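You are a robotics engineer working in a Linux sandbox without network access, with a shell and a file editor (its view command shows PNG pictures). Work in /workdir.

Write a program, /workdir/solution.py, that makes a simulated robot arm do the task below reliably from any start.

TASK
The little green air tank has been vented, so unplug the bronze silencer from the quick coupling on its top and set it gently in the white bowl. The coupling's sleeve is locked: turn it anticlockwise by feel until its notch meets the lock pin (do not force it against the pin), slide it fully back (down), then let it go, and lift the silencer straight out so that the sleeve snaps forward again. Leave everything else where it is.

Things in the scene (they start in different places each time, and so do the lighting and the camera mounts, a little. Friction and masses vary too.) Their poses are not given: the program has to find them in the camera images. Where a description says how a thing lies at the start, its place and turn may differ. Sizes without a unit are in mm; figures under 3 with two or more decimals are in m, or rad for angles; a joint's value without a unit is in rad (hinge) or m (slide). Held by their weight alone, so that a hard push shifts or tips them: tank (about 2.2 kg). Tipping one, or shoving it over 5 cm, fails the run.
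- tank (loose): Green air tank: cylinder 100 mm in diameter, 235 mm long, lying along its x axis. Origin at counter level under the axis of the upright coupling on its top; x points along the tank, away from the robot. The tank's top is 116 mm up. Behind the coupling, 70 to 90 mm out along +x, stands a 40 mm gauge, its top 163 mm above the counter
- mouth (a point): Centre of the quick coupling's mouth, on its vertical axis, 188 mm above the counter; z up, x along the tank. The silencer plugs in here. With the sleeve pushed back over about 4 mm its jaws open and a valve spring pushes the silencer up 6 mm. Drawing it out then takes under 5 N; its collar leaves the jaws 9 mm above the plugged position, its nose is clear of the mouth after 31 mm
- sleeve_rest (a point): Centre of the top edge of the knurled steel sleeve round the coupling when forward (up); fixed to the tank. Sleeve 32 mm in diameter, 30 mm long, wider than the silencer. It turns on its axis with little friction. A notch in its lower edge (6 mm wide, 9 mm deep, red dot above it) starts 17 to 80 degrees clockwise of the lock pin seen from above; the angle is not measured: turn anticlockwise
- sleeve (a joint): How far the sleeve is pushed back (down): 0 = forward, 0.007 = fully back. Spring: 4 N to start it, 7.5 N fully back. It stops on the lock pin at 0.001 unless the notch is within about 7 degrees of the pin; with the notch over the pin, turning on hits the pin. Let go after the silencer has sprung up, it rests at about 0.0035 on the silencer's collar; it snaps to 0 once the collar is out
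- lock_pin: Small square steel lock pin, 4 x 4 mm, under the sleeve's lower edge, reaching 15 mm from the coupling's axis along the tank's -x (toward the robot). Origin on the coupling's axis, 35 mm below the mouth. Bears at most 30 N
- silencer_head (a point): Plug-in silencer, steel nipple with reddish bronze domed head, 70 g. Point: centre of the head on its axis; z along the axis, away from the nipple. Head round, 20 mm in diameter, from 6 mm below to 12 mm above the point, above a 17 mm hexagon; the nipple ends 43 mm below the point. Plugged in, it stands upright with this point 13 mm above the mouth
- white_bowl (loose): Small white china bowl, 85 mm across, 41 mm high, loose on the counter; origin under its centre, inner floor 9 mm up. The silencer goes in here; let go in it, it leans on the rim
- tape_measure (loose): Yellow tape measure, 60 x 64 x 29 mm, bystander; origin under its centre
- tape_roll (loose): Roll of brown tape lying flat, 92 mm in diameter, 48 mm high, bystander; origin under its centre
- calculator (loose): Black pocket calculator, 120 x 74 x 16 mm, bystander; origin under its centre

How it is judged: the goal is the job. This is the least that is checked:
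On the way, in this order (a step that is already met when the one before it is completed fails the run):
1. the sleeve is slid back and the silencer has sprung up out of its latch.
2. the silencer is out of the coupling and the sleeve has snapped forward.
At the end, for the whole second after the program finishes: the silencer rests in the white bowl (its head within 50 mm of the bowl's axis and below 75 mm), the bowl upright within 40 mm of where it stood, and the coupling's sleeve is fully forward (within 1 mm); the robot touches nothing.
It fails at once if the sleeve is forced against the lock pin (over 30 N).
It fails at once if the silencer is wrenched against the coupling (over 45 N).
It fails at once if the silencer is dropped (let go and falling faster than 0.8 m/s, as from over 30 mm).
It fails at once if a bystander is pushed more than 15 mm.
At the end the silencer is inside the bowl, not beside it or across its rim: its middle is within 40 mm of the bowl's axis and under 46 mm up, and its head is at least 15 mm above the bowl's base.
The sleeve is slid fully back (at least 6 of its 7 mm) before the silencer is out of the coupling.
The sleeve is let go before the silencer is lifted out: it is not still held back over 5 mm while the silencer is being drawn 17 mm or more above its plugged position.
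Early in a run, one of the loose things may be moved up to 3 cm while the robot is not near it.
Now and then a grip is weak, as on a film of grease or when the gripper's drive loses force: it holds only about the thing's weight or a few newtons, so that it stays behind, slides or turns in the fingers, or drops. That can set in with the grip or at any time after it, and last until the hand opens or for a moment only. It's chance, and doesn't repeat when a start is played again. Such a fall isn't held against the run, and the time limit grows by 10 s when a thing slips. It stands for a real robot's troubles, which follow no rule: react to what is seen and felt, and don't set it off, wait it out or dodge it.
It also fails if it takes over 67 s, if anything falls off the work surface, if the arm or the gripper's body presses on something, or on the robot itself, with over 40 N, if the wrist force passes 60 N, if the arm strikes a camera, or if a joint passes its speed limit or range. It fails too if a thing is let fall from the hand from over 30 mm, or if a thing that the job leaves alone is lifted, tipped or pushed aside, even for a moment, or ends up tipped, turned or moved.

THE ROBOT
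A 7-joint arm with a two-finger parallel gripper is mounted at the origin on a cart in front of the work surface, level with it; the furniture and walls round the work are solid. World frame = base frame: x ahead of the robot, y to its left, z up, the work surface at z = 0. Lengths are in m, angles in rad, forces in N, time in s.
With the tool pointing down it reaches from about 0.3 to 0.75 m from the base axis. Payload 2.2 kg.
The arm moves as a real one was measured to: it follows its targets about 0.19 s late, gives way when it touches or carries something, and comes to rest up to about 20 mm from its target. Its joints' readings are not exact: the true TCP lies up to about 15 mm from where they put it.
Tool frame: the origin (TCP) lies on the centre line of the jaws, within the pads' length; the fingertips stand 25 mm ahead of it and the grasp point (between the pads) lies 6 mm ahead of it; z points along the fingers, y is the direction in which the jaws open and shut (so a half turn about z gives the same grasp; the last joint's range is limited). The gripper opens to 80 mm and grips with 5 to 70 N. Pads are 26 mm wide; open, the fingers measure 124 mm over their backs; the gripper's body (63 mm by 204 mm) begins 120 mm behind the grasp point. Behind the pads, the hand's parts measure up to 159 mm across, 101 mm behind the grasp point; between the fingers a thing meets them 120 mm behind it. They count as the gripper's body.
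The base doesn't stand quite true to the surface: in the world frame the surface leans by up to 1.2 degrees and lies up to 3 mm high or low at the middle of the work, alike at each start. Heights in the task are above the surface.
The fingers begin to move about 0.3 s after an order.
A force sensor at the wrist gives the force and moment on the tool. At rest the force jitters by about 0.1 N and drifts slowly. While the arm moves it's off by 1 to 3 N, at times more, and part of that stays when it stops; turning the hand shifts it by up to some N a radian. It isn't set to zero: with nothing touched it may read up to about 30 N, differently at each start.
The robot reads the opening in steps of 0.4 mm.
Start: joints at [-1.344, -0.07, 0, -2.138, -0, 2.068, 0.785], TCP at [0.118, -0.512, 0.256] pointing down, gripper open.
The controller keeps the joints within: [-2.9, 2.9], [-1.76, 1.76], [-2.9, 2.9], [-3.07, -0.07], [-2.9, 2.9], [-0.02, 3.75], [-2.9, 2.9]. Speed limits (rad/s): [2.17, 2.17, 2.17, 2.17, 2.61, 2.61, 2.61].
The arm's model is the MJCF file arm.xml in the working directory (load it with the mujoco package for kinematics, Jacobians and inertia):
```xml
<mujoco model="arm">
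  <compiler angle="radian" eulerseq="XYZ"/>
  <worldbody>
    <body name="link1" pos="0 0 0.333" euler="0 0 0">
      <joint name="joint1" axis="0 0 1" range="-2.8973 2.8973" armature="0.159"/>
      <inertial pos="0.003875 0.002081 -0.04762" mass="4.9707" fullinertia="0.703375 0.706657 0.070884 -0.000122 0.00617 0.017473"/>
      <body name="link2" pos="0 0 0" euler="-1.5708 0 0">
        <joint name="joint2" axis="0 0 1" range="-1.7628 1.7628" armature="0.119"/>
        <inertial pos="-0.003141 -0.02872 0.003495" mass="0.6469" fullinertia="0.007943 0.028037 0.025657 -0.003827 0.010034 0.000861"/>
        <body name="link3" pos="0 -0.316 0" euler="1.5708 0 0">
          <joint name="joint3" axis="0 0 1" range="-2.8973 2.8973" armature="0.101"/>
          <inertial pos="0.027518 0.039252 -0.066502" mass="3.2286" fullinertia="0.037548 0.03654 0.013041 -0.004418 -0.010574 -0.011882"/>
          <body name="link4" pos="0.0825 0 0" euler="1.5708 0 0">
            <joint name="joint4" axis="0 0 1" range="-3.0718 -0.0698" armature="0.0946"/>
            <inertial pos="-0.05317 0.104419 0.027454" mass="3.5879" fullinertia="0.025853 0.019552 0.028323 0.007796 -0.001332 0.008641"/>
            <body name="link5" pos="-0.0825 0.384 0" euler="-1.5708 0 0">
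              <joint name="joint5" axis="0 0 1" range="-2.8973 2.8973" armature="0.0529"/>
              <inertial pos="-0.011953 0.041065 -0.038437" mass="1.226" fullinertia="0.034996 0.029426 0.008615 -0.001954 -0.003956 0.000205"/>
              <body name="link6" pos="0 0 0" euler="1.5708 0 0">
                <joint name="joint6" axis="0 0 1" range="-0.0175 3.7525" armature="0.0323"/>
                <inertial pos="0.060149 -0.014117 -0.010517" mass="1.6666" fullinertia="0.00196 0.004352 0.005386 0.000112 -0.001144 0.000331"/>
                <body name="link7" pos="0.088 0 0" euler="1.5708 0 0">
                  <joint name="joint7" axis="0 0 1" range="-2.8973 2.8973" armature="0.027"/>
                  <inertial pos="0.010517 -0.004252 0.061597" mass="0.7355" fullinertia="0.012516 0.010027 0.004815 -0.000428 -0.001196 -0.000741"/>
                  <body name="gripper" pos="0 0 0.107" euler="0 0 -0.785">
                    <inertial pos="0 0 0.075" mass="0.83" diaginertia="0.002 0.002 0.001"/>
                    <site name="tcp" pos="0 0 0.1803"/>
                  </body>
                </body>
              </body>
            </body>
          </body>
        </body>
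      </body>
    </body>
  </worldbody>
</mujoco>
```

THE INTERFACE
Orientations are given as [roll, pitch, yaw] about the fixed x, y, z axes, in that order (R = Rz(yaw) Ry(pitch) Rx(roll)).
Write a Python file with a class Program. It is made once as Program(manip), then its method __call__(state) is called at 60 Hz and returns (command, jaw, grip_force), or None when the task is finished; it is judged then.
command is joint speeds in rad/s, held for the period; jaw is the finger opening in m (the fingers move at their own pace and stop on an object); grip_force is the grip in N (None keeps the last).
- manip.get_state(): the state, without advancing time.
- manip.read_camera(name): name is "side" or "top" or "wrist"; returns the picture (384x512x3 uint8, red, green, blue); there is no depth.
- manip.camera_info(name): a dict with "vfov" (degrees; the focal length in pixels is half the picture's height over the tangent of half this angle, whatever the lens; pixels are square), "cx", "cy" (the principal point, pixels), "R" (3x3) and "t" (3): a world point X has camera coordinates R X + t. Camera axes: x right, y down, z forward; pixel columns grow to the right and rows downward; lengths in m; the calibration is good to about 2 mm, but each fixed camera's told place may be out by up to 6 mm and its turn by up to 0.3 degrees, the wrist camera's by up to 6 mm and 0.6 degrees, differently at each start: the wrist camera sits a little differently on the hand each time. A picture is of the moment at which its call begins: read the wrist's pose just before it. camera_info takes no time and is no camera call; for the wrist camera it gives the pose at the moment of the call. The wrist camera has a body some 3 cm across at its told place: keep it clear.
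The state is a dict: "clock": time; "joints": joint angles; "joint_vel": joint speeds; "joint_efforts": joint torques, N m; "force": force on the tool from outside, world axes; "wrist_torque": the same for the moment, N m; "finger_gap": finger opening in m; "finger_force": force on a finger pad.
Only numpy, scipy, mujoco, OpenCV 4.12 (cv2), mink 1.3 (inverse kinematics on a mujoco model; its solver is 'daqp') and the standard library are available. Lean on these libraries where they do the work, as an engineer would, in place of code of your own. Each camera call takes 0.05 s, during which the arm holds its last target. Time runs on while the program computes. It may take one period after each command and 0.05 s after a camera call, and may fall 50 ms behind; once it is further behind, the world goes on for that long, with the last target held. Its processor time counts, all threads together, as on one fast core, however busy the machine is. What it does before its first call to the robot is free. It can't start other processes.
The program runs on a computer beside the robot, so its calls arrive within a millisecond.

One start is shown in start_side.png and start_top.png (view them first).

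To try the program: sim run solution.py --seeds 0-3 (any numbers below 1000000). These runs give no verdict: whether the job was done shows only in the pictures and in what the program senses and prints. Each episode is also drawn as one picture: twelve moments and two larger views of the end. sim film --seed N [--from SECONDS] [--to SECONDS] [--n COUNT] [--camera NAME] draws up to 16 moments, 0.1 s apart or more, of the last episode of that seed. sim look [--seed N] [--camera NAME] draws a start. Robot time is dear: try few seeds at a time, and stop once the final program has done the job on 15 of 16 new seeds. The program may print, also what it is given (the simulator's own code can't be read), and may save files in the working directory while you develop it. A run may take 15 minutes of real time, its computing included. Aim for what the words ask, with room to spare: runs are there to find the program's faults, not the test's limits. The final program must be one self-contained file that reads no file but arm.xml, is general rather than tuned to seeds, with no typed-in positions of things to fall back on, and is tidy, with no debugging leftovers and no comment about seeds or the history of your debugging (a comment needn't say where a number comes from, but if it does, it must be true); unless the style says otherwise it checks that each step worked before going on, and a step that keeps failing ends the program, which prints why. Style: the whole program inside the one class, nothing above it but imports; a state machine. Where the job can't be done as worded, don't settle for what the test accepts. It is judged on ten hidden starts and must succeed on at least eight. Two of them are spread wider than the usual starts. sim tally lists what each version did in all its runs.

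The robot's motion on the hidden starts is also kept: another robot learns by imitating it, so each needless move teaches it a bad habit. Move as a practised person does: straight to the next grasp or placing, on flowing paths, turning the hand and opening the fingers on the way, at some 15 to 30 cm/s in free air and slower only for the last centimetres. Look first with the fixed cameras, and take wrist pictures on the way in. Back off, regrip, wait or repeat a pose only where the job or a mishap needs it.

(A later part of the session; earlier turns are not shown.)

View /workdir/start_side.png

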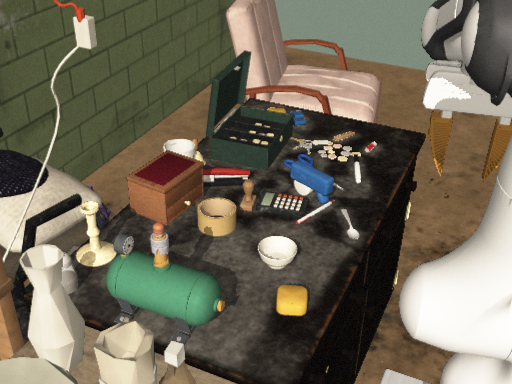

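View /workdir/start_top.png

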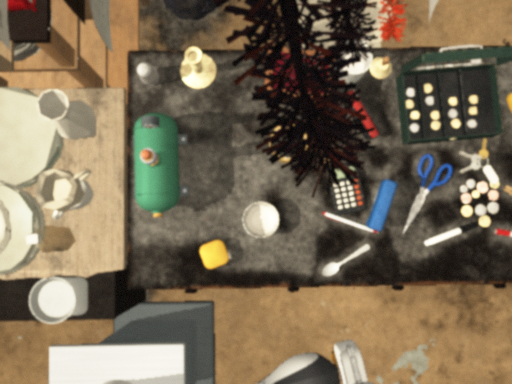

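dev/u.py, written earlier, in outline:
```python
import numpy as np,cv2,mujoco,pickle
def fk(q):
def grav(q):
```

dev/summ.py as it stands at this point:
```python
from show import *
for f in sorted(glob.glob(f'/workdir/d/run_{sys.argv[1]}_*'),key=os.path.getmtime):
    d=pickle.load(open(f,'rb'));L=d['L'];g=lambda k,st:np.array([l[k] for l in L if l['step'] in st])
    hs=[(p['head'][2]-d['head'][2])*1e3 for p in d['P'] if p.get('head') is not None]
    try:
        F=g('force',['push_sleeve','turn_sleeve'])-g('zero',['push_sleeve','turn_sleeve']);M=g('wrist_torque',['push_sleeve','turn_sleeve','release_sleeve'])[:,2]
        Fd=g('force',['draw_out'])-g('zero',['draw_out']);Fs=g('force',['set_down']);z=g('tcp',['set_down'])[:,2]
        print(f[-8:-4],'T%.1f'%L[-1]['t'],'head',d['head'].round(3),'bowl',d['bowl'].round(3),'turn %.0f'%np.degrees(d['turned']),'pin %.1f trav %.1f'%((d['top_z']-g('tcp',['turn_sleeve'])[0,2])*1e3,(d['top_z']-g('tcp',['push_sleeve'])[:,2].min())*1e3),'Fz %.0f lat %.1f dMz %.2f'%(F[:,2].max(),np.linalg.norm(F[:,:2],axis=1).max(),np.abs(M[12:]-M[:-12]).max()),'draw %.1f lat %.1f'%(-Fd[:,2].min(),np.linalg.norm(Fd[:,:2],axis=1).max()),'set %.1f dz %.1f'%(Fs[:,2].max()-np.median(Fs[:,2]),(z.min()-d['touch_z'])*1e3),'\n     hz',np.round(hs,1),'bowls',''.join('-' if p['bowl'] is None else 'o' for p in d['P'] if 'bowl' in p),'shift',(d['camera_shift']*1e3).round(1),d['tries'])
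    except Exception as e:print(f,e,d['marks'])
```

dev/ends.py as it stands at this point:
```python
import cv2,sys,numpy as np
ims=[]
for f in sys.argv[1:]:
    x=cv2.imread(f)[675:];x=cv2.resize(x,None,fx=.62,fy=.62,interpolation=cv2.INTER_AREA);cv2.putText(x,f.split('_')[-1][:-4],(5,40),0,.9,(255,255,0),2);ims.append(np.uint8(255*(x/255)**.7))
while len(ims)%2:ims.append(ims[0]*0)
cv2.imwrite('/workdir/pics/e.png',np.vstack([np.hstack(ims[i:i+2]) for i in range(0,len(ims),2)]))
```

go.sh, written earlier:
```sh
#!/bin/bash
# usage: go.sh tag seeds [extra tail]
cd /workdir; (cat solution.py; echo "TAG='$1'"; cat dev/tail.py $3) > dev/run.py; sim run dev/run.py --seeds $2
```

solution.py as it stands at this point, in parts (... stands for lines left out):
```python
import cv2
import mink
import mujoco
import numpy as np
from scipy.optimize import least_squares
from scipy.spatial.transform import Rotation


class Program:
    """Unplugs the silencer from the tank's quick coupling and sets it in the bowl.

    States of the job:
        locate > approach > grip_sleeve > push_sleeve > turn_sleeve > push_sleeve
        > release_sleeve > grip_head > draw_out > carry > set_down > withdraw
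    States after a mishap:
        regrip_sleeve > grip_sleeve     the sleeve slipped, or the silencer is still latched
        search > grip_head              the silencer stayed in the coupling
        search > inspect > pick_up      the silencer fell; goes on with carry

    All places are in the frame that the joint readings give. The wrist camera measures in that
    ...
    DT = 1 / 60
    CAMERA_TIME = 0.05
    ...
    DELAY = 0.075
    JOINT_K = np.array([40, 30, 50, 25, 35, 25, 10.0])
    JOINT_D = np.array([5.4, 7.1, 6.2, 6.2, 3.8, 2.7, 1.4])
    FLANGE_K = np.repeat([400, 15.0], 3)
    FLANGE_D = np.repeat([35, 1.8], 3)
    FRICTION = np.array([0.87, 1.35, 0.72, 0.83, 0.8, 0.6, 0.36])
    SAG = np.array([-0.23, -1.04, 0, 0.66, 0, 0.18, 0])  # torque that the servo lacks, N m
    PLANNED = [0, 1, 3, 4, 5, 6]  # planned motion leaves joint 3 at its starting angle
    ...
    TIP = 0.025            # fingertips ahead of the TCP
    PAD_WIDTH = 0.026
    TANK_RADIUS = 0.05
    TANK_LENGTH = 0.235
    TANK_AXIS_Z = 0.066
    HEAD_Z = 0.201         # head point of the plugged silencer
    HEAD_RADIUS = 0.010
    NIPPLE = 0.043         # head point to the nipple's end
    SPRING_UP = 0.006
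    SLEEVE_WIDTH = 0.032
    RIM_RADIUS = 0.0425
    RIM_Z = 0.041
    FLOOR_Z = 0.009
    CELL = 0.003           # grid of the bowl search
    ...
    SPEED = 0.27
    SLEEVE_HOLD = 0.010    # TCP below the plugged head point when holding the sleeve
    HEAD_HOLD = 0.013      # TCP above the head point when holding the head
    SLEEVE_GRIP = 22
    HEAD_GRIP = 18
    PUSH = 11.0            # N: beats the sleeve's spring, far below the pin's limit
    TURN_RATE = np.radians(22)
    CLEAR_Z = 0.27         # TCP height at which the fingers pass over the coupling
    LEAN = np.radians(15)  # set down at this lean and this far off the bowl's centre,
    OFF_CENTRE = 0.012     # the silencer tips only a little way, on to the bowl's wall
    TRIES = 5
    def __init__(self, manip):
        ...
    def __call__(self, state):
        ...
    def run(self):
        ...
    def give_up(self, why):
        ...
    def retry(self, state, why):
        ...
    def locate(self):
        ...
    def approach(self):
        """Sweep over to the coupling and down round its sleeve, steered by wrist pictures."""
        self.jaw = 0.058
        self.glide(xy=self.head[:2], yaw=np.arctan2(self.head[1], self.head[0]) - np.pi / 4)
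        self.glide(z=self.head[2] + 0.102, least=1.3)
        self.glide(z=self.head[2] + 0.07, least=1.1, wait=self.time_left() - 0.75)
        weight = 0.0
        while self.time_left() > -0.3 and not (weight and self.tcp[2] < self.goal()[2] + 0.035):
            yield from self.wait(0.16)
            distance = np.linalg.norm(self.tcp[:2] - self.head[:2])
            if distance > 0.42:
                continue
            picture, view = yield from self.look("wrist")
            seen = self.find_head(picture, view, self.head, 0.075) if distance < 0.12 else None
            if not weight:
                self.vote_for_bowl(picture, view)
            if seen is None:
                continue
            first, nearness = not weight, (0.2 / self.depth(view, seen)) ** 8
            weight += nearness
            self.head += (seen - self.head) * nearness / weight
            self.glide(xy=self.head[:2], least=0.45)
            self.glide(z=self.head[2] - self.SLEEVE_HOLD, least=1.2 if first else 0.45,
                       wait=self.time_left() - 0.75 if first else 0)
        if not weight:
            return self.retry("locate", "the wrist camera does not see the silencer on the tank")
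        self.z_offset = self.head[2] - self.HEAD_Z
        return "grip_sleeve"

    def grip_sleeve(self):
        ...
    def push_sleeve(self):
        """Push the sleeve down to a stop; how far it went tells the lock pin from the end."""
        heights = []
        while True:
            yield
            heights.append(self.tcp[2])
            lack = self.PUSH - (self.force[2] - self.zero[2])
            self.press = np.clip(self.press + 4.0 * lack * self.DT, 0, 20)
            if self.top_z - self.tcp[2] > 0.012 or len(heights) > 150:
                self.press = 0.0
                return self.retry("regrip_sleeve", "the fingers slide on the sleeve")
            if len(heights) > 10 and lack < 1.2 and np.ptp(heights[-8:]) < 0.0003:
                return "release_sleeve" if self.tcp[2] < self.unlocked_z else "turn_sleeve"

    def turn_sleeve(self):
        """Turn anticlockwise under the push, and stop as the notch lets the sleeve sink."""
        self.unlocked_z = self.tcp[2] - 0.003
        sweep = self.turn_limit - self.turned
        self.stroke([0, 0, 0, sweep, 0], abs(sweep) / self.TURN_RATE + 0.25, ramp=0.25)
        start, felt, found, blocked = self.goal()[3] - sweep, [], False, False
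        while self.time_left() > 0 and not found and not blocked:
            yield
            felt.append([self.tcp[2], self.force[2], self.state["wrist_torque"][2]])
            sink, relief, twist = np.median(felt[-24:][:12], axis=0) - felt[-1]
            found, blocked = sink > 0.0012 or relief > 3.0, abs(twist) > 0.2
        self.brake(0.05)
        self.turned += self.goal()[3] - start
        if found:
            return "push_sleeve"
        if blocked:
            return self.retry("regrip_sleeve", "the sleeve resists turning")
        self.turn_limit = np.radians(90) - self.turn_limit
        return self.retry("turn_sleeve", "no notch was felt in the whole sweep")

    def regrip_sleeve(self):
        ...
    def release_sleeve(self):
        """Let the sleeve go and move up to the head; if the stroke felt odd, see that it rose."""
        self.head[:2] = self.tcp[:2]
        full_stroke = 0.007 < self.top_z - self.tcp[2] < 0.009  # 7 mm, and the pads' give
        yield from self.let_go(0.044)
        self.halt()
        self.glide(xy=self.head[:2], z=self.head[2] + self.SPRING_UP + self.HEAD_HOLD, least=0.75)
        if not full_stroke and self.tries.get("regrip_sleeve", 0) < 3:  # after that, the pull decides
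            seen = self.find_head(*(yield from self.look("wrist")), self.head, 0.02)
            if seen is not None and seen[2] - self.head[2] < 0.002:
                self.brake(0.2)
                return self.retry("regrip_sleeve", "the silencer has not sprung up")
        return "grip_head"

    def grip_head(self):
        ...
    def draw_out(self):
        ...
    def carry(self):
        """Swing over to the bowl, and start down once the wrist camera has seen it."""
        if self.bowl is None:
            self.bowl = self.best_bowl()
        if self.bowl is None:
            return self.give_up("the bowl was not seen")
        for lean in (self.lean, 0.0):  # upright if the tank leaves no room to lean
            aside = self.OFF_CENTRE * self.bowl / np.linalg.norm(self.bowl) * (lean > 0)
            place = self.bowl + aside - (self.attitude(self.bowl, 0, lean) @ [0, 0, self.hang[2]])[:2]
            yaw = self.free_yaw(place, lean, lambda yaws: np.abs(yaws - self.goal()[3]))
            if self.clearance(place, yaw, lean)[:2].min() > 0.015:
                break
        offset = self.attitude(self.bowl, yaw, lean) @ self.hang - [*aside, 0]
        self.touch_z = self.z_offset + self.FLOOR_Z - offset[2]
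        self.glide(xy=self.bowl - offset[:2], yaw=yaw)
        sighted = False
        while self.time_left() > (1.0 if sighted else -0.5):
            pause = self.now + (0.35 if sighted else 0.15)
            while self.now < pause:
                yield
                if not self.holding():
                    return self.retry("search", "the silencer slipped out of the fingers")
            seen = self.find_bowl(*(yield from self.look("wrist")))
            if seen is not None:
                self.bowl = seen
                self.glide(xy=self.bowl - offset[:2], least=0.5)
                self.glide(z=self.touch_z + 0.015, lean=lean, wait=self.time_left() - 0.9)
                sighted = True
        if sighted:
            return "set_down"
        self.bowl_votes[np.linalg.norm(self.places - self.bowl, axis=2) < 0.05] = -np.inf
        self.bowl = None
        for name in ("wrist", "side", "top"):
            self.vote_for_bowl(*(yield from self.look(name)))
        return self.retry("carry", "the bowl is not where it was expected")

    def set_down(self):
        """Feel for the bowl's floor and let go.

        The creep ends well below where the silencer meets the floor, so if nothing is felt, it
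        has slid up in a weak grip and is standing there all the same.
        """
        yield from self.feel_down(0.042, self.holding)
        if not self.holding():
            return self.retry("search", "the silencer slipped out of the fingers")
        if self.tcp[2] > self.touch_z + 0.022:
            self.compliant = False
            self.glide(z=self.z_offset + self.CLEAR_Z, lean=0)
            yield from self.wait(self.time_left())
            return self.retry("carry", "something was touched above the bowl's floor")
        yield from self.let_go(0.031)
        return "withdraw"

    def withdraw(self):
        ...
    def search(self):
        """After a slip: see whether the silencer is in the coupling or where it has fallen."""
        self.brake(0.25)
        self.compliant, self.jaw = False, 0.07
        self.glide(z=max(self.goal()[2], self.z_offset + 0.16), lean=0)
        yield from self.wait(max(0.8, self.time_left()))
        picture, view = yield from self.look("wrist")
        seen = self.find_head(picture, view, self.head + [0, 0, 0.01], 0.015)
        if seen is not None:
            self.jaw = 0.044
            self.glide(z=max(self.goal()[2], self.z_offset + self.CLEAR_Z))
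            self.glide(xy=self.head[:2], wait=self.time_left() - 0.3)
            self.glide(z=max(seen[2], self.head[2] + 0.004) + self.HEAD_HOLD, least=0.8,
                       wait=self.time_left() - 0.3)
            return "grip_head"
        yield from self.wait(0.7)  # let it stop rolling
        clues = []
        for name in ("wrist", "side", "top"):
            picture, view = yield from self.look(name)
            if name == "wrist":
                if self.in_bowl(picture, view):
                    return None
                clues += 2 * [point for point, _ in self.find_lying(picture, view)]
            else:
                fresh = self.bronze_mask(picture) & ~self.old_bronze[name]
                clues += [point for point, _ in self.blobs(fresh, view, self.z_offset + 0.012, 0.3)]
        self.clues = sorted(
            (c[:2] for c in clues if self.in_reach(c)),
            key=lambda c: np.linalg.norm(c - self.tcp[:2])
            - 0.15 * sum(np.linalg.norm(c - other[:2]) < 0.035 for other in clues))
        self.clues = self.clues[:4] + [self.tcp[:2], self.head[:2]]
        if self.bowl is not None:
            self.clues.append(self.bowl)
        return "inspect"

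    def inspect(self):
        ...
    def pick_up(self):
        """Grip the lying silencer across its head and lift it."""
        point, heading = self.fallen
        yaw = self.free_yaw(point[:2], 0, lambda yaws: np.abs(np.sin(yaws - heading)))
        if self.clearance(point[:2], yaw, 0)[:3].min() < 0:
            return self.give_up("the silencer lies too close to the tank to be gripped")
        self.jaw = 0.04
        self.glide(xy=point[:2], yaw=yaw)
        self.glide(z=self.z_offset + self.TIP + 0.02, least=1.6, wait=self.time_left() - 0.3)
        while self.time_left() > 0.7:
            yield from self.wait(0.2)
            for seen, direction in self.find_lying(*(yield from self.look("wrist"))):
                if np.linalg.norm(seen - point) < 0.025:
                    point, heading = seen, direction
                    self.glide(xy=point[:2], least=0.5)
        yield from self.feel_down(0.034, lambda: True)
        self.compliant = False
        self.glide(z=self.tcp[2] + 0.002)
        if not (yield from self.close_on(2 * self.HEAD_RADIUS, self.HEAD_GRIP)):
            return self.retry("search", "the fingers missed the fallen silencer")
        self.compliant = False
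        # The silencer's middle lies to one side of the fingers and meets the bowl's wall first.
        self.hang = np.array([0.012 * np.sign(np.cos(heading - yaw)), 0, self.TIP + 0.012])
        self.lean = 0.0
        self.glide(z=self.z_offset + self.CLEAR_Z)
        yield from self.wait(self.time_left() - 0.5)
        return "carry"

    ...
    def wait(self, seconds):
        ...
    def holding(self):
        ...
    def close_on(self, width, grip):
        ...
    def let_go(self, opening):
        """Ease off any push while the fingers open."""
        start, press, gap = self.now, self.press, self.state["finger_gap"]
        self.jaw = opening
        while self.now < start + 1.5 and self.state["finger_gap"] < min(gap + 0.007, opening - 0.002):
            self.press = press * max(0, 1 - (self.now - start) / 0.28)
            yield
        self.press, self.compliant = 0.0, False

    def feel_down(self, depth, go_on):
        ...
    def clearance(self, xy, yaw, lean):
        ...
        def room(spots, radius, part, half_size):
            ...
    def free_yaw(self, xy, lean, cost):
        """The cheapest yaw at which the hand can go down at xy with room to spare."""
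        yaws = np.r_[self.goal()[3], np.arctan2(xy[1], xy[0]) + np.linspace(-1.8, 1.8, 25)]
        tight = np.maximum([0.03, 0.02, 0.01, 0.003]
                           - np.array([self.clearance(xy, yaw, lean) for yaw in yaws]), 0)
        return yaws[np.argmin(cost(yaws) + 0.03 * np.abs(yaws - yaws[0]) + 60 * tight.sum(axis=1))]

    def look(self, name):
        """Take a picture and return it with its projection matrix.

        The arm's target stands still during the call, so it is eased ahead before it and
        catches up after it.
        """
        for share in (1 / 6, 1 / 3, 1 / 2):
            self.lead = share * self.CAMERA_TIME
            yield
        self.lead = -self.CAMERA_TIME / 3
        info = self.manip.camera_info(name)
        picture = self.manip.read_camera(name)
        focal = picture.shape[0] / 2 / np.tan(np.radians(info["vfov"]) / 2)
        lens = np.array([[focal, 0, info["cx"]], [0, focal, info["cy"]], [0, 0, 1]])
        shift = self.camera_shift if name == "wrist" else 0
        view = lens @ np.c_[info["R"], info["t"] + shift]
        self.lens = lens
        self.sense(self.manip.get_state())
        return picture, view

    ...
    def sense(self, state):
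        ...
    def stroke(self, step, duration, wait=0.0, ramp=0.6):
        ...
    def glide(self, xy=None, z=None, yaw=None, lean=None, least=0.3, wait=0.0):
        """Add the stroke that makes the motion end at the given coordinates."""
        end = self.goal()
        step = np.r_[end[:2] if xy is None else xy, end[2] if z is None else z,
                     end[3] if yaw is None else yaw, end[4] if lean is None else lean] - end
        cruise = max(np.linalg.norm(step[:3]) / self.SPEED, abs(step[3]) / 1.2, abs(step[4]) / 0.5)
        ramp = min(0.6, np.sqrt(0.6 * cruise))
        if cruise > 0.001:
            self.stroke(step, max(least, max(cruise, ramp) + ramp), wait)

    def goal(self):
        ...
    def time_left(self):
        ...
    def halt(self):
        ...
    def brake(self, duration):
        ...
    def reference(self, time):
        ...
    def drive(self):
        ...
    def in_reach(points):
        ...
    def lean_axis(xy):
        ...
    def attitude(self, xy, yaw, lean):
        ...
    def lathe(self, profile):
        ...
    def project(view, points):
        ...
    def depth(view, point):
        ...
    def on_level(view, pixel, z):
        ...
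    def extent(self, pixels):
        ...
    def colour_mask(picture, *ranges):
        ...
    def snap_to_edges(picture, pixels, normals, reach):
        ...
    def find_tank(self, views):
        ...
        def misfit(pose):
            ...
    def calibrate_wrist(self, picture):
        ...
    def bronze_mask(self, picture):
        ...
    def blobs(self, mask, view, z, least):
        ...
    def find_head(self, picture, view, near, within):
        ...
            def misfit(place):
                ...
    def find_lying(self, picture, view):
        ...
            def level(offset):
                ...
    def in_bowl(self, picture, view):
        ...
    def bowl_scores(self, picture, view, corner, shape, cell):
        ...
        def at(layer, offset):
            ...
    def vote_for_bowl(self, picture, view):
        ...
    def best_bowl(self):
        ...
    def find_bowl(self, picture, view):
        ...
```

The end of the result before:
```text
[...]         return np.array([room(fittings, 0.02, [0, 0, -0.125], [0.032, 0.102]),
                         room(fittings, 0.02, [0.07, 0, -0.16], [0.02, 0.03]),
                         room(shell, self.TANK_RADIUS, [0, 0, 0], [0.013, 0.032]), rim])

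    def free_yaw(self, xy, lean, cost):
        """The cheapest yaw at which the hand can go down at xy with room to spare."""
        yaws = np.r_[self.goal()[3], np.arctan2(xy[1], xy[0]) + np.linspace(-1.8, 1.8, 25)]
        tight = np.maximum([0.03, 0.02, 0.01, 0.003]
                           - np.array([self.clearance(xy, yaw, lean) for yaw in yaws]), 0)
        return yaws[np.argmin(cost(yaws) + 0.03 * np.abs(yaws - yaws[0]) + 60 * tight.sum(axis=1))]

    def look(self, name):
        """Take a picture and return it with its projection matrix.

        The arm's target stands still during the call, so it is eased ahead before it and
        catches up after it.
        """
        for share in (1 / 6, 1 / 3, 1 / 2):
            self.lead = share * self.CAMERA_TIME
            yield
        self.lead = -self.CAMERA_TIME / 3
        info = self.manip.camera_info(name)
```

```bash
cd /workdir; cat > dev/ed10.py <<'E'
s=open('solution.py').read()
def rep(a,b,n=1):
    global s
    assert s.count(a)==n,(a,s.count(a))
    s=s.replace(a,b)
a=s.index("        if self.bowl is None:\n            self.bowl = self.best_bowl()");b=s.index("        self.touch_z = self.z_offset")
s=s[:a]+'''        if self.bowl is None:
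            for name in ("wrist", "side", "top"):
                self.vote_for_bowl(*(yield from self.look(name)))
            self.bowl = self.best_bowl()
        if self.bowl is None:
            return self.give_up("the bowl was not seen")
        yaw, lean, offset = self.plan_placing()
'''+s[b:]
rep('''        for name in ("wrist", "side", "top"):
            self.vote_for_bowl(*(yield from self.look(name)))
        return self.retry("carry"''','''        return self.retry("carry"''')
rep('''        self.z_offset = self.head[2] - self.HEAD_Z
''','''        self.z_offset = self.head[2] - self.HEAD_Z
        self.bowl = self.best_bowl()
''')
rep('''    def look(self, name):''','''    def plan_placing(self):
        """The hand's yaw and lean in the bowl, and the offset from its TCP to the floor's centre.

        It leans outward, or inward where the arm is nearly stretched, or not at all if the tank
        leaves no room.
        """
        radius = np.linalg.norm(self.bowl)
        for lean in (self.lean if radius < 0.62 else -self.lean, 0.0):
            aside = np.r_[np.sign(lean) * self.OFF_CENTRE * self.bowl / radius, 0]
            down = self.attitude(self.bowl, 0, lean)[:, 2]
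            place = self.bowl + (aside - down * self.hang[2])[:2]
            yaw = self.free_yaw(place, lean, lambda yaws: np.abs(yaws - self.goal()[3]))
            if self.clearance(place, yaw, lean)[:2].min() > 0.015:
                break
        return yaw, lean, self.attitude(self.bowl, yaw, lean) @ self.hang - aside

    def look(self, name):''')
rep('''            found, blocked = sink > 0.0012 or relief > 3.0, abs(twist) > 0.2
''','''            found = sink > 0.0012 or relief > 3.0 or self.tcp[2] < self.unlocked_z
            blocked = abs(twist) > 0.2
''')
rep('''        self.turn_limit = np.radians(90) - self.turn_limit
''','''        self.turn_limit = np.radians(90) - self.turn_limit  # it was passed: sweep back
''')
rep('''        if not full_stroke and self.tries.get("regrip_sleeve", 0) < 3:  # after that, the pull decides
''','''        if not full_stroke and self.tries.get("regrip_sleeve", 0) < 3:  # then the pull decides
''')
rep('''        while self.now < start + 1.5 and self.state["finger_gap"] < min(gap + 0.007, opening - 0.002):
''','''        while self.now < start + 1.5 and self.state["finger_gap"] < min(gap + 0.007, 0.04):
''')
open('solution.py','w').write(s)
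E
python dev/ed10.py; cat > dev/lsim3.py <<'E'
from u import *
import sys
sys.path.insert(0,'/workdir')
from solution import Program as B
from multiprocessing import Pool
class Program(B):
    def run(s):
        a,b=map(np.array,s.AB);s.head=np.r_[a,.216];s.tank_yaw=0;s.bowl=b;s.z_offset=.015
        s.glide(xy=a,yaw=np.arctan2(a[1],a[0])-.785);s.glide(z=.303,least=1.3);s.glide(z=.271,least=1.1,wait=s.time_left()-.75);yield from s.wait(s.time_left()-.7);s.glide(z=.206,least=1.2)
        yield from s.wait(s.time_left());s.glide(yaw=s.goal()[3]+s.TURN);yield from s.wait(s.time_left())
        s.glide(z=.235,least=.75);yield from s.wait(s.time_left()+.3)
        s.glide(z=.297,least=1.2);yield from s.wait(.75);s.hang=np.array([0,0,.056]);s.lean=s.LEAN;y0=s.goal()[3];yaw,lean,off=s.plan_placing();s.info=(np.degrees([yaw-y0,lean]).round(),s.clearance(b-off[:2],yaw,lean).round(3)[:3])
        s.glide(xy=b-off[:2],yaw=yaw);yield from s.wait(.25);s.glide(z=.093,lean=lean,wait=s.time_left()-.9)
        s.stroke([0,0,-.018,0,0],1.2,s.time_left()-.5,ramp=.3);yield from s.wait(s.time_left());s.glide(z=.175,least=1.);yield from s.wait(1.2);s.step=None
def run(AB):
    r=np.random.default_rng(0)
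    m=mujoco.MjModel.from_xml_path('arm.xml');m.opt.gravity[:]=0;m.opt.timestep=1/600;m.opt.noslip_iterations=10;m.dof_solimp[:,:2]=.999;m.body_mass[:]*=1.08
    m.dof_frictionloss[:]=B.FRICTION*r.uniform(.9,1.1,7);d=mujoco.MjData(m);d.qpos[:]=[-1.344,-.07,0,-2.138,0,2.068,.785]
    P=Program(None);P.AB=AB[:2];P.TURN=AB[2];qt=d.qpos.copy();H=[qt.copy()]*35;L=[];J=np.zeros((6,7))
    while 1:
        c=P({'clock':d.time,'joints':d.qpos+r.normal(0,3e-5,7),'force':np.zeros(3)})
        if c is None:break
        L.append(np.r_[np.linalg.norm(P.reference(d.time)[0][:3]-P.tcp)*1e3,np.abs(d.qvel).max(),np.abs(c[0]).max(),d.qpos[3],d.qpos[5],abs(d.qpos[4])])
        for k in range(10):
            qt=qt+c[0]/600;H.append(qt);mujoco.mj_step1(m,d);mujoco.mj_jacBody(m,d,J[:3],J[3:],8)
            d.qfrc_applied=(np.diag(P.JOINT_K)+J.T*P.FLANGE_K@J)@(H[-36]-d.qpos)-(np.diag(P.JOINT_D)+J.T*P.FLANGE_D@J)@d.qvel-B.SAG;mujoco.mj_step2(m,d)
    return AB,np.max(L,0).round(2),P.info
with Pool(4) as p:
    for x in p.map(run,[((.66,-.25),(.45,-.4),.3),((.69,-.25),(.45,-.4),1.),((.71,-.25),(.45,-.4),1.),((.72,-.27),(.45,-.4),1.),((.52,-.17),(.65,-.32),.8),((.52,-.17),(.66,-.37),1.3),((.37,-.12),(.32,-.25),.3),((.36,-.15),(.56,-.26),.3),((.6,-.2),(.42,-.22),.3),((.6,-.2),(.42,-.22),1.3),((.55,-.2),(.55,-.315),.3),((.55,-.2),(.55,-.315),1.3),((.55,-.25),(.55,-.12),.8)]):print(*x)
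E
OMP_NUM_THREADS=1 python dev/lsim3.py
```

```text
((0.66, -0.25), (0.45, -0.4), 0.3) [ 2.51  0.84  1.8  -1.26  2.07  0.  ] (array([ 0., 15.]), array([0.128, 0.216, 0.124]))
((0.69, -0.25), (0.45, -0.4), 1.0) [ 3.49  1.2   1.8  -1.05  2.07  0.  ] (array([ 0., 15.]), array([0.157, 0.181, 0.143]))
((0.71, -0.25), (0.45, -0.4), 1.0) [20.71  1.5   1.8  -0.84  2.07  0.  ] (array([ 0., 15.]), array([0.175, 0.191, 0.158]))
((0.72, -0.27), (0.45, -0.4), 1.0) [129.98   2.42   1.8   -0.4    2.07   0.01] (array([ 0., 15.]), array([0.174, 0.182, 0.153]))
((0.52, -0.17), (0.65, -0.32), 0.8) [ 3.6   1.2   1.8  -1.62  2.7   0.  ] (array([-26., -15.]), array([0.031, 0.119, 0.068]))
((0.52, -0.17), (0.66, -0.37), 1.3) [ 3.5   1.2   1.8  -1.45  2.64  0.  ] (array([  0., -15.]), array([0.048, 0.113, 0.111]))
((0.37, -0.12), (0.32, -0.25), 0.3) [ 2.85  0.77  1.52 -2.14  2.24  0.  ] (array([ 0., 15.]), array([0.059, 0.167, 0.065]))
((0.36, -0.15), (0.56, -0.26), 0.3) [ 2.44  1.    1.72 -1.36  2.2   0.  ] (array([ 0., 15.]), array([0.162, 0.251, 0.13 ]))
((0.6, -0.2), (0.42, -0.22), 0.3) [ 2.6   0.88  1.8  -1.66  2.16  0.  ] (array([19., 15.]), array([0.039, 0.051, 0.013]))
((0.6, -0.2), (0.42, -0.22), 1.3) [ 2.63  1.2   1.8  -1.66  2.16  0.  ] (array([ 0., 15.]), array([0.083, 0.019, 0.031]))
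((0.55, -0.2), (0.55, -0.315), 0.3) [ 3.9   1.18  1.28 -1.83  2.84  0.  ] (array([-42., -15.]), array([0.034, 0.114, 0.039]))
((0.55, -0.2), (0.55, -0.315), 1.3) [ 2.28  1.44  1.55 -1.77  2.36  0.  ] (array([38.,  0.]), array([0.033, 0.028, 0.034]))
((0.55, -0.25), (0.55, -0.12), 0.8) [ 3.02  1.2   1.5  -1.78  2.47  0.  ] (array([-15.,   0.]), array([0.028, 0.038, 0.047]))
```

```bash
cd /workdir; cat > dev/ed11.py <<'E'
s=open('solution.py').read()
def rep(a,b,n=1):
    global s
    assert s.count(a)==n,(a,s.count(a))
    s=s.replace(a,b)
rep('''        cruise = max(np.linalg.norm(step[:3]) / self.SPEED, abs(step[3]) / 1.2, abs(step[4]) / 0.5)
''','''        reach = max(np.linalg.norm(end[:2]), np.linalg.norm(end[:2] + step[:2]))
        speed = self.SPEED * np.interp(reach, [0.7, 0.77], [1, 0.55])  # spares a stretched elbow
        cruise = max(np.linalg.norm(step[:3]) / speed, abs(step[3]) / 1.2, abs(step[4]) / 0.5)
''')
open('solution.py','w').write(s)
E
python dev/ed11.py; OMP_NUM_THREADS=1 python dev/lsim3.py | head -4
for s in 12 4; do dev/go.sh h $s | grep -v -e '^1 run' -e 'printed'; done
cat > dev/x.py <<'E'

_Log = Program
class Program(_Log):
    spoof=True; when=None
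    def turn_sleeve(s):
        if s.spoof:
            s.spoof=False; s.top_z+=0.006; return 'release_sleeve'
        return (yield from super().turn_sleeve())
    def __call__(s, st):
        r=super().__call__(st)
        if r is None: return r
        if s.when is None and s.step=='carry': s.when=s.now+0.1
        if s.when is not None and s.when<s.now<s.when+0.15: return r[0],0.03,r[2]
        return r
E
dev/go.sh i 15-16 dev/x.py; python dev/summ.py h; python dev/summ.py i; python dev/ends.py $(ls -t pics/film_* | head -4)
```

View /workdir/pics/e.png

```text
((0.66, -0.25), (0.45, -0.4), 0.3) [ 2.36  0.82  1.8  -1.26  2.07  0.  ] (array([ 0., 15.]), array([0.128, 0.216, 0.124]))
((0.69, -0.25), (0.45, -0.4), 1.0) [ 2.57  1.2   1.8  -1.04  2.07  0.  ] (array([ 0., 15.]), array([0.157, 0.181, 0.143]))
((0.71, -0.25), (0.45, -0.4), 1.0) [ 3.92  1.2   1.8  -0.83  2.07  0.  ] (array([ 0., 15.]), array([0.175, 0.191, 0.158]))
((0.72, -0.27), (0.45, -0.4), 1.0) [79.2   1.61  1.8  -0.06  2.07  0.01] (array([ 0., 15.]), array([0.174, 0.182, 0.153]))
seed 12: ran (16.12 s)
  peaks (forces smoothed over 0.04 s; joint_speed as a share of its limit): {'wrist_N': 12.47, 'joint_speed': 0.27}
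    locate@0.0 approach@0.3 grip_sleeve@3.4 push_sleeve@4.3 turn_sleeve@4.7 push_sleeve@8.1 release_sleeve@8.3 grip_head@8.8 draw_out@9.9 carry@10.7 set_down@11.8 withdraw@13.6 None@14.8 head [ 0.566 -0.213  0.216] turned 71
seed 12 drawn, picture: /workdir/pics/film_25_12.png
seed 4: ran (14.62 s)
  peaks (forces smoothed over 0.04 s; joint_speed as a share of its limit): {'wrist_N': 12.89, 'joint_speed': 0.48}
    locate@0.0 approach@0.3 grip_sleeve@3.4 push_sleeve@4.2 turn_sleeve@4.7 push_sleeve@6.8 release_sleeve@7.0 grip_head@7.5 draw_out@8.6 carry@9.4 set_down@10.6 withdraw@12.1 None@13.3 head [ 0.517 -0.167  0.217] turned 45
seed 4 drawn, picture: /workdir/pics/film_26_4.png
seed 15: ran (28.36 s, 0.07 s of it while the program computed)
  peaks (forces smoothed over 0.04 s; joint_speed as a share of its limit): {'wrist_N': 13.61, 'joint_speed': 0.53}
  printed:
    7.0 s: the silencer is still latched; going to 'regrip_sleeve'
    13.5 s: the silencer slipped out of the fingers; going to 'search'
    locate@0.0 approach@0.3 grip_sleeve@3.6 push_sleeve@4.5 release_sleeve@5.0 grip_head@5.4 draw_out@6.6 regrip_sleeve@7.0 grip_sleeve@7.5 push_sleeve@8.5 turn_sleeve@9.1 push_sleeve@10.1 release_sleeve@10.3 grip_head@10.7 draw_out@11.9 carry@12.7 search@13.5 inspect@15.4 pick_up@16.1 carry@22.1 set_down@23.2 withdraw@25.7 None@27.0 head [ 0.504 -0.137  0.216] turned 21
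seed 16: ran (30.18 s, 0.1 s of it while the program computed)
  peaks (forces smoothed over 0.04 s; joint_speed as a share of its limit): {'wrist_N': 13.91, 'joint_speed': 0.49}
  printed:
    6.5 s: the silencer is still latched; going to 'regrip_sleeve'
    14.0 s: the silencer slipped out of the fingers; going to 'search'
    locate@0.0 approach@0.3 grip_sleeve@3.1 push_sleeve@4.0 release_sleeve@4.5 grip_head@4.9 draw_out@6.1 regrip_sleeve@6.5 grip_sleeve@6.9 push_sleeve@8.0 turn_sleeve@8.6 push_sleeve@10.6 release_sleeve@10.8 grip_head@11.2 draw_out@12.4 carry@13.2 search@14.0 inspect@15.9 pick_up@17.4 carry@23.3 set_down@24.5 withdraw@27.5 None@28.8 head [ 0.446 -0.234  0.216] turned 43
seed 15 drawn, picture: /workdir/pics/film_28_15.png
seed 16 drawn, picture: /workdir/pics/film_28_16.png
2 run
3388 T14.8 head [ 0.566 -0.213  0.216] bowl [ 0.453 -0.371] turn 71 pin 1.9 trav 8.0 Fz 17 lat 3.3 dMz 0.07 draw 2.2 lat 1.0 set 3.6 dz -3.2 
     hz [ 1.3  0.5  0.1 -0.3] bowls oooo shift [-0.8 -0.7 -3.7] {}
9528 T13.2 head [ 0.517 -0.167  0.217] bowl [ 0.647 -0.319] turn 45 pin 1.9 trav 8.1 Fz 17 lat 3.8 dMz 0.08 draw 1.5 lat 1.3 set 4.7 dz -0.2 
     hz [ 3.4  0.7 -0.2 -0.4 -0.2] bowls oooo shift [-0.1 -2.   4. ] {}
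2960 T28.7 head [ 0.446 -0.234  0.216] bowl [ 0.573 -0.393] turn 43 pin 1.8 trav 7.9 Fz 18 lat 4.4 dMz 0.13 draw 10.9 lat 3.2 set 6.3 dz -19.9 
     hz [ 1.6  1.5 -0.1 -0.4] bowls oooo--ooo shift [-1.   4.2 -1.9] {'regrip_sleeve': 1, 'search': 1}
9837 T26.9 head [ 0.504 -0.137  0.216] bowl [ 0.418 -0.468] turn 21 pin 1.8 trav 8.0 Fz 18 lat 3.7 dMz 0.15 draw 10.3 lat 2.0 set 3.0 dz -16.3 
     hz [-1.8 -1.2 -0.4  0.6] bowls -ooooooo shift [-5.9  0.7 -3.1] {'regrip_sleeve': 1, 'search': 1}
```

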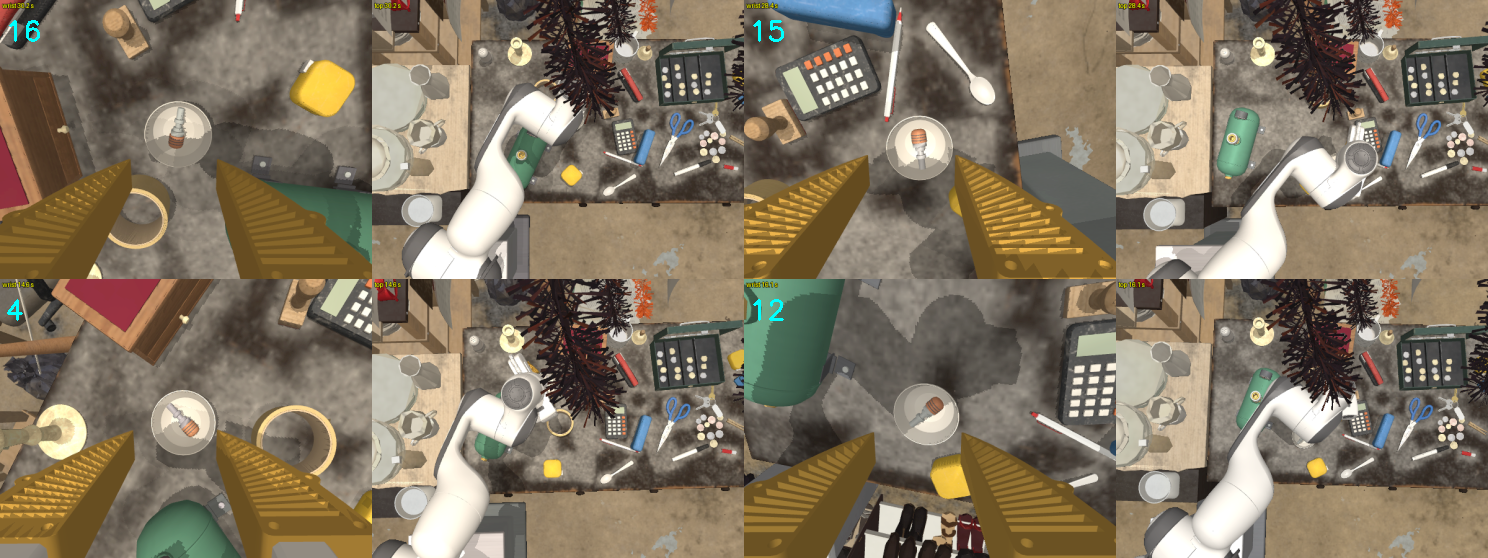

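```bash
cd /workdir; sed -i 's/0, self.TIP + 0.012\])/0, self.TIP + 0.004])/' solution.py; sed -n '/def look(self/,/def bowl_scores/p' solution.py; awk 'length>100{print FNR": "$0}' solution.py; wc -l solution.py
```

```text
    def look(self, name):
        """Take a picture and return it with its projection matrix.

        The arm's target stands still during the call, so it is eased ahead before it and
        catches up after it.
        """
        for share in (1 / 6, 1 / 3, 1 / 2):
            self.lead = share * self.CAMERA_TIME
            yield
        self.lead = -self.CAMERA_TIME / 3
        info = self.manip.camera_info(name)
        picture = self.manip.read_camera(name)
        focal = picture.shape[0] / 2 / np.tan(np.radians(info["vfov"]) / 2)
        lens = np.array([[focal, 0, info["cx"]], [0, focal, info["cy"]], [0, 0, 1]])
        shift = self.camera_shift if name == "wrist" else 0
        view = lens @ np.c_[info["R"], info["t"] + shift]
        self.lens = lens
        self.sense(self.manip.get_state())
        return picture, view

    # ------------------------------------------------------------------ motion

    def sense(self, state):
        self.state, self.now = state, state["clock"]
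        self.arm.update(np.asarray(state["joints"]))
        pose = self.arm.get_transform_frame_to_world("tcp", "site").as_matrix()
        self.tcp, self.hand = pose[:3, 3], pose[:3, :3]

    def stroke(self, step, duration, wait=0.0, ramp=0.6):
        """Add a smooth displacement [x, y, z, yaw, lean]; strokes that overlap in time blend."""
        start = self.now + self.DELAY + max(wait, 0)
        self.strokes.append((np.array(step, float), start, duration, min(ramp, duration / 2)))
        self.motion_end = max(self.motion_end, start + duration)

    def glide(self, xy=None, z=None, yaw=None, lean=None, least=0.3, wait=0.0):
        """Add the stroke that makes the motion end at the given coordinates."""
        end = self.goal()
        step = np.r_[end[:2] if xy is None else xy, end[2] if z is None else z,
                     end[3] if yaw is None else yaw, end[4] if lean is None else lean] - end
        reach = max(np.linalg.norm(end[:2]), np.linalg.norm(end[:2] + step[:2]))
        speed = self.SPEED * np.interp(reach, [0.7, 0.77], [1, 0.55])  # spares a stretched elbow
        cruise = max(np.linalg.norm(step[:3]) / speed, abs(step[3]) / 1.2, abs(step[4]) / 0.5)
        ramp = min(0.6, np.sqrt(0.6 * cruise))
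        if cruise > 0.001:
            self.stroke(step, max(least, max(cruise, ramp) + ramp), wait)

    def goal(self):
        return self.origin + sum(stroke[0] for stroke in self.strokes)

    def time_left(self):
        """Time until the last stroke ends; negative afterwards."""
        return self.motion_end - self.now

    def halt(self):
        """Stop where the hand is."""
        self.origin = np.r_[self.tcp, self.reference(self.now)[0, 3:]]
        self.strokes, self.motion_end = [], self.now

    def brake(self, duration):
        """Replace the planned motion by a smooth stop."""
        start = self.now + self.DELAY
        pose, speed, _ = self.reference(start)
        self.origin = pose - speed * duration / 2
        self.strokes = [(speed * duration, start - duration, 2 * duration, duration)]
        self.motion_end = start + duration

    def reference(self, time):
        """Rows: pose [x, y, z, yaw, lean], its speed and its acceleration."""
        out = np.zeros((3, 5))
        out[0] = self.origin
        for step, start, duration, ramp in self.strokes:
            for sign, x in ((1, (time - start) / ramp), (-1, (time - start - duration) / ramp + 1)):
                u = min(max(x, 0), 1)
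                shape = [ramp * (u ** 3 - u ** 4 / 2 + max(x - 1, 0)),
                         u * u * (3 - 2 * u), 6 * u * (1 - u) / ramp]
                out += sign * np.outer(shape, step) / (duration - ramp)
        return out

    def drive(self):
        """Joint speeds that put the servo's target where its springs give the torque wanted."""
        done = [s for s in self.strokes if s[1] + s[2] < self.now]
        self.origin = self.origin + sum(s[0] for s in done)
        self.strokes = [s for s in self.strokes if s[1] + s[2] >= self.now]

        jacobian, flange = np.zeros((2, 6, 7))
        mujoco.mj_jacSite(self.model, self.arm.data, jacobian[:3], jacobian[3:], 0)
        mujoco.mj_jacBody(self.model, self.arm.data, flange[:3], flange[3:],
                          self.model.body("gripper").id)
        stiffness = np.diag(self.JOINT_K) + flange.T * self.FLANGE_K @ flange
        damping = np.diag(self.JOINT_D) + flange.T * self.FLANGE_D @ flange

        due = self.reference(self.now)[0]
        error = np.r_[due[:3] - self.tcp,
                      Rotation.from_matrix(self.attitude(due[:2], *due[3:]) @ self.hand.T).as_rotvec()]
        if self.compliant:  # let the coupling lead the hand sideways
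            side_force = (self.force - self.zero)[:2] if self.press else 0
            self.origin[:2] += (0.008 * side_force - 3.0 * error[:2]) * self.DT
            error[:] = 0
        error = np.linalg.pinv(jacobian, rcond=0.01) @ error
        self.bias = np.clip(self.bias + 2.0 * self.DT * stiffness @ error, -2.5, 2.5)

        pose, speed, acceleration = self.reference(self.now + self.DELAY + self.lead)
        self.lead = min(0.0, self.lead + self.CAMERA_TIME / 6)
        self.pose_task.set_target(mink.SE3.from_rotation_and_translation(
            mink.SO3.from_matrix(self.attitude(pose[:2], *pose[3:])), pose[:3]))
        for _ in range(2):
            self.plan.integrate_inplace(mink.solve_ik(
                self.plan, [self.pose_task, self.elbow_task], 1.0, "daqp", 1e-5,
                limits=self.limits), 1.0)
        twist = np.zeros((6, 5))  # from the pose's rates to the tool's
        twist[[0, 1, 2, 5], [0, 1, 2, 3]], twist[3:, 4] = 1, self.lean_axis(pose[:2])
        to_joints = np.zeros((7, 5))
        to_joints[self.PLANNED] = np.linalg.pinv(jacobian[:, self.PLANNED], rcond=0.01) @ twist
        speed, acceleration = to_joints @ speed, to_joints @ acceleration
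        torque = (1.08 * self.arm.get_inertia_matrix() @ acceleration + damping @ speed
                  + 0.85 * self.FRICTION * np.tanh(speed / 0.008 + error / 0.003)
                  + 0.7 * stiffness @ error + self.bias - self.press * jacobian[2])
        wanted = self.plan.q + np.linalg.solve(stiffness, torque)
        command = np.clip((wanted - self.target) / self.DT, -1.8, 1.8)
        self.target = self.target + command * self.DT
        return command

    @staticmethod
    def in_reach(points):
        radius = np.linalg.norm(points[..., :2], axis=-1)
        return (radius > 0.28) & (radius < 0.77)

    @staticmethod
    def lean_axis(xy):
        return np.array([-xy[1], xy[0], 0]) / np.linalg.norm(xy)

    def attitude(self, xy, yaw, lean):
        """The hand pointing down, turned by yaw, with the wrist leaning away from the base."""
        return (Rotation.from_rotvec(lean * self.lean_axis(xy))
                * Rotation.from_euler("xyz", [np.pi, 0, yaw])).as_matrix()

    # ------------------------------------------------------------------ vision

    def lathe(self, profile):
        """Points on a solid of revolution about z, from (radius, z) pairs."""
        return np.vstack([np.c_[r * self.circle, np.full(len(self.circle), z)] for r, z in profile])

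    @staticmethod
    def project(view, points):
        image = points @ view[:, :3].T + view[:, 3]
        return image[..., :2] / image[..., 2:]

    @staticmethod
    def depth(view, point):
        return view[2, :3] @ point + view[2, 3]

    @staticmethod
    def on_level(view, pixel, z):
        """The point at height z that is seen at a pixel."""
        x, y, w = np.linalg.solve(np.c_[view[:, :2], view[:, 2] * z + view[:, 3]], [*pixel, 1])
        return np.array([x / w, y / w, z])

    def extent(self, pixels):
        """How far a set of pixels reaches in each direction: describes its convex outline."""
        return (pixels @ self.circle.T).max(axis=0)

    @staticmethod
    def colour_mask(picture, *ranges):
        hsv = cv2.cvtColor(cv2.GaussianBlur(picture, (3, 3), 0), cv2.COLOR_RGB2HSV)
        mask = np.max([cv2.inRange(hsv, low, high) for low, high in ranges], axis=0)
        return cv2.morphologyEx(mask, cv2.MORPH_OPEN, np.ones((3, 3)))

    @staticmethod
    def snap_to_edges(picture, pixels, normals, reach):
        """Move each pixel along its normal to the sharpest change of colour."""
        offsets = np.arange(-reach, reach + 0.1, 0.25)
        grid = np.float32(pixels[:, None] + offsets[:, None] * normals[:, None])
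        colours = cv2.remap(np.float32(picture), grid[..., 0], grid[..., 1], cv2.INTER_LINEAR)
        change = np.linalg.norm(colours[:, 4:] - colours[:, :-4], axis=2)
        change = np.maximum(change - 0.6 * change.max(axis=1, keepdims=True), 0) + 1e-6
        return pixels + (change @ offsets[2:-2] / change.sum(axis=1))[:, None] * normals

    def find_tank(self, views):
        """Fit the tank's [x, y, yaw] to its green outlines, which may be partly hidden."""
        outlines = []
        for picture, view in views:
            mask = self.colour_mask(picture, ((58, 70, 40), (85, 255, 255)))
            count, labels, stats, centres = cv2.connectedComponentsWithStats(mask)
            best = 1 + stats[1:, cv2.CC_STAT_AREA].argmax() if count > 1 else 0
            if best and stats[best, cv2.CC_STAT_AREA] > 1200:
                outlines.append((view, self.extent(np.argwhere(labels == best)[:, ::-1]),
                                 self.on_level(view, centres[best], self.TANK_AXIS_Z)))
        if not outlines:
            return None

        def misfit(pose):
            points = Rotation.from_euler("z", pose[2]).apply(self.tank_shape[::3])
            points += [pose[0], pose[1], self.TANK_AXIS_Z]
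            return np.concatenate([self.extent(self.project(view, points)) - seen
                                   for view, seen, _ in outlines])

        fit = least_squares(misfit, [*outlines[0][2][:2], 0], loss="soft_l1", f_scale=1.5,
                            x_scale=[0.01, 0.01, 0.1], ftol=1e-4)
        return fit.x if np.median(np.abs(fit.fun)) < 6 else None

    def calibrate_wrist(self, picture):
        """Correct the wrist camera's told place so that the fingertips' corners fit."""
        info = self.manip.camera_info("wrist")
        colours = cv2.GaussianBlur(np.float32(picture), (3, 3), 0) + 4
        colours /= colours.sum(axis=2, keepdims=True)
        corners, pixels = [], []
        for side in (-1, 1):
            corner = [self.PAD_WIDTH / 2, side * self.state["finger_gap"] / 2, self.TIP]
            corners.append(info["R"] @ (self.tcp + self.hand @ corner) + info["t"])
            u, v = np.int32(self.project(np.c_[self.lens, np.zeros(3)], corners[-1]))
            patch = colours[v + 55:v + 75, u + side * 45 - 10:u + side * 45 + 10]
            finger = np.linalg.norm(colours[v - 34:v + 80, u - 57:u + 57]
                                    - np.median(patch, axis=(0, 1)), axis=2) < 0.055
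            wedge = cv2.fillPoly(np.zeros((70, 70), np.uint8), [np.int32(
                [[35, 12], [35, 69], [35 + side * 35, 69], [35 + side * 35, 28]])], 1)
            _, match, _, place = cv2.minMaxLoc(
                cv2.matchTemplate(np.uint8(finger), wedge, cv2.TM_CCOEFF_NORMED))
            if match < 0.7:
                return False
            apex, lines = np.array([u, v]) + place - 22.0, []
            for du, dv in ((0, 1), (side * 0.91, 0.415)):
                edge = self.snap_to_edges(picture, apex + np.outer(np.arange(5, 36), [du, dv]),
                                          np.tile([dv, -du], (31, 1)), 4)
                dx, dy, x, y = cv2.fitLine(np.float32(edge), cv2.DIST_HUBER, 0.3, 0.01, 0.01).ravel()
                lines.append([dy, -dx, y * dx - x * dy])
            crossing = np.cross(*lines)
            pixels.append(crossing[:2] / crossing[2])
        self.camera_shift = least_squares(
            lambda shift: (self.project(self.lens @ np.c_[np.eye(3), shift], np.array(corners))
                           - pixels).ravel(), np.zeros(3)).x
        return np.linalg.norm(self.camera_shift) < 0.015

    def bronze_mask(self, picture):
        """The head's colour, or the paler yellowish one that it has where its red is clipped."""
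        return self.colour_mask(picture, ((3, 90, 45), (14, 205, 255)), ((3, 95, 246), (19, 160, 255)))

    def blobs(self, mask, view, z, least):
        """(point, outline) of each blob about the size that the head would have at height z."""
        for contour in cv2.findContours(mask, cv2.RETR_EXTERNAL, cv2.CHAIN_APPROX_NONE)[0]:
            if len(contour) < 12:
                continue
            pixels = contour[:, 0].astype(float)
            point = self.on_level(view, pixels.mean(axis=0), z)
            radius = self.lens[0, 0] * self.HEAD_RADIUS / self.depth(view, point)
            if least < cv2.contourArea(contour) / (np.pi * radius ** 2) < 2.2:
                yield point, pixels

    def find_head(self, picture, view, near, within):
        """Head point of the upright silencer, from the place and size of its bronze outline."""
        if self.depth(view, near) < 0.1:
            return None
        radius = self.lens[0, 0] * self.HEAD_RADIUS / self.depth(view, near)
        mask = self.bronze_mask(picture)
        cv2.fillPoly(mask, cv2.findContours(mask, cv2.RETR_EXTERNAL, cv2.CHAIN_APPROX_SIMPLE)[0], 255)
        disc = cv2.getStructuringElement(cv2.MORPH_ELLIPSE, (int(radius) | 1,) * 2)
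        for point, pixels in self.blobs(cv2.morphologyEx(mask, cv2.MORPH_OPEN, disc), view, near[2], 0.5):
            if np.linalg.norm(point - near) > within:
                continue
            normals = pixels - pixels.mean(axis=0)
            normals /= np.linalg.norm(normals, axis=1, keepdims=True) + 1e-9
            reach = self.snap_to_edges(picture, pixels + 0.5 * normals, normals, 2.5) @ self.circle.T

            def misfit(place):
                return (reach - self.extent(self.project(view, self.head_shape + place))).max(axis=1)

            for loss in ("soft_l1", "cauchy"):
                fit = least_squares(misfit, point, loss=loss, f_scale=0.3, x_scale=0.001,
                                    ftol=1e-3, max_nfev=15)
                point = fit.x
            if np.median(np.abs(fit.fun)) < 0.04 * radius and abs(point[2] - near[2]) < 0.03:
                return point
        return None

    def find_lying(self, picture, view):
        """(head point, heading of the nipple) for bronze blobs with a shaft, clearest first."""
        found = []
        headings = np.radians(np.arange(0, 360, 4))
        along = np.c_[np.cos(headings), np.sin(headings), np.zeros(len(headings))]
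        across = np.cross([0, 0, 1], along)
        blue = np.log(np.float32(picture[..., 2]) + 20)
        for point, pixels in self.blobs(self.bronze_mask(picture), view, self.z_offset + 0.01, 0.45):
            outline = np.int32(pixels)
            sides = np.array(cv2.minAreaRect(outline)[1])
            size = sides * self.depth(view, point) / self.lens[0, 0]
            inside = cv2.fillPoly(np.zeros(picture.shape[:2], np.uint8), [outline], 1)
            red, _, low = np.median(picture[inside > 0], axis=0)
            if not (self.in_reach(point) and 0.013 < size.min() and size.max() < 0.03
                    and cv2.contourArea(outline) > 0.68 * sides.prod() and red > max(85, 1.75 * low)):
                continue
            shaft = point + along[:, None] * np.linspace(0.012, 0.042, 16)[:, None]

            def level(offset):
                grid = np.float32(self.project(view, shaft + offset * across[:, None]))
                return cv2.remap(blue, grid[..., 0], grid[..., 1], cv2.INTER_LINEAR,
                                 borderMode=cv2.BORDER_REPLICATE)

            steel = np.mean([level(offset) for offset in (-0.003, 0, 0.003)], axis=0)
            contrast = np.clip(steel - np.maximum(level(-0.011), level(0.011)), -0.1, 0.6).mean(axis=1)
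            if contrast.max() > 0.12:
                found.append((contrast.max(), point, headings[contrast.argmax()]))
        return [entry[1:] for entry in sorted(found, key=lambda entry: -entry[0])]

    def in_bowl(self, picture, view):
        """Whether a wrist picture shows the silencer's head inside the bowl's rim."""
        if self.bowl is None:
            return False
        centre = self.find_bowl(picture, view)
        if centre is not None:
            self.bowl = centre
        heads = self.blobs(self.bronze_mask(picture), view, self.z_offset + self.RIM_Z, 0.3)
        return any(np.linalg.norm(point[:2] - self.bowl) < 0.042 for point, _ in heads)

    def bowl_scores(self, picture, view, corner, shape, cell):
615:                       Rotation.from_matrix(self.attitude(due[:2], *due[3:]) @ self.hand.T).as_rotvec()]
745:                 dx, dy, x, y = cv2.fitLine(np.float32(edge), cv2.DIST_HUBER, 0.3, 0.01, 0.01).ravel()
756:         return self.colour_mask(picture, ((3, 90, 45), (14, 205, 255)), ((3, 95, 246), (19, 160, 255)))
775:         cv2.fillPoly(mask, cv2.findContours(mask, cv2.RETR_EXTERNAL, cv2.CHAIN_APPROX_SIMPLE)[0], 255)
777:         for point, pixels in self.blobs(cv2.morphologyEx(mask, cv2.MORPH_OPEN, disc), view, near[2], 0.5):
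782:             reach = self.snap_to_edges(picture, pixels + 0.5 * normals, normals, 2.5) @ self.circle.T
785:                 return (reach - self.extent(self.project(view, self.head_shape + place))).max(axis=1)
802:         for point, pixels in self.blobs(self.bronze_mask(picture), view, self.z_offset + 0.01, 0.45):
809:                     and cv2.contourArea(outline) > 0.68 * sides.prod() and red > max(85, 1.75 * low)):
819:             contrast = np.clip(steel - np.maximum(level(-0.011), level(0.011)), -0.1, 0.6).mean(axis=1)
867:         scores = self.bowl_scores(picture, view, self.places[0, 0], self.bowl_votes.shape, self.CELL)
868:         self.bowl_votes += cv2.blur(cv2.dilate(np.maximum(scores - 0.45, 0), np.ones((7, 7))), (5, 5))
880 solution.py
```

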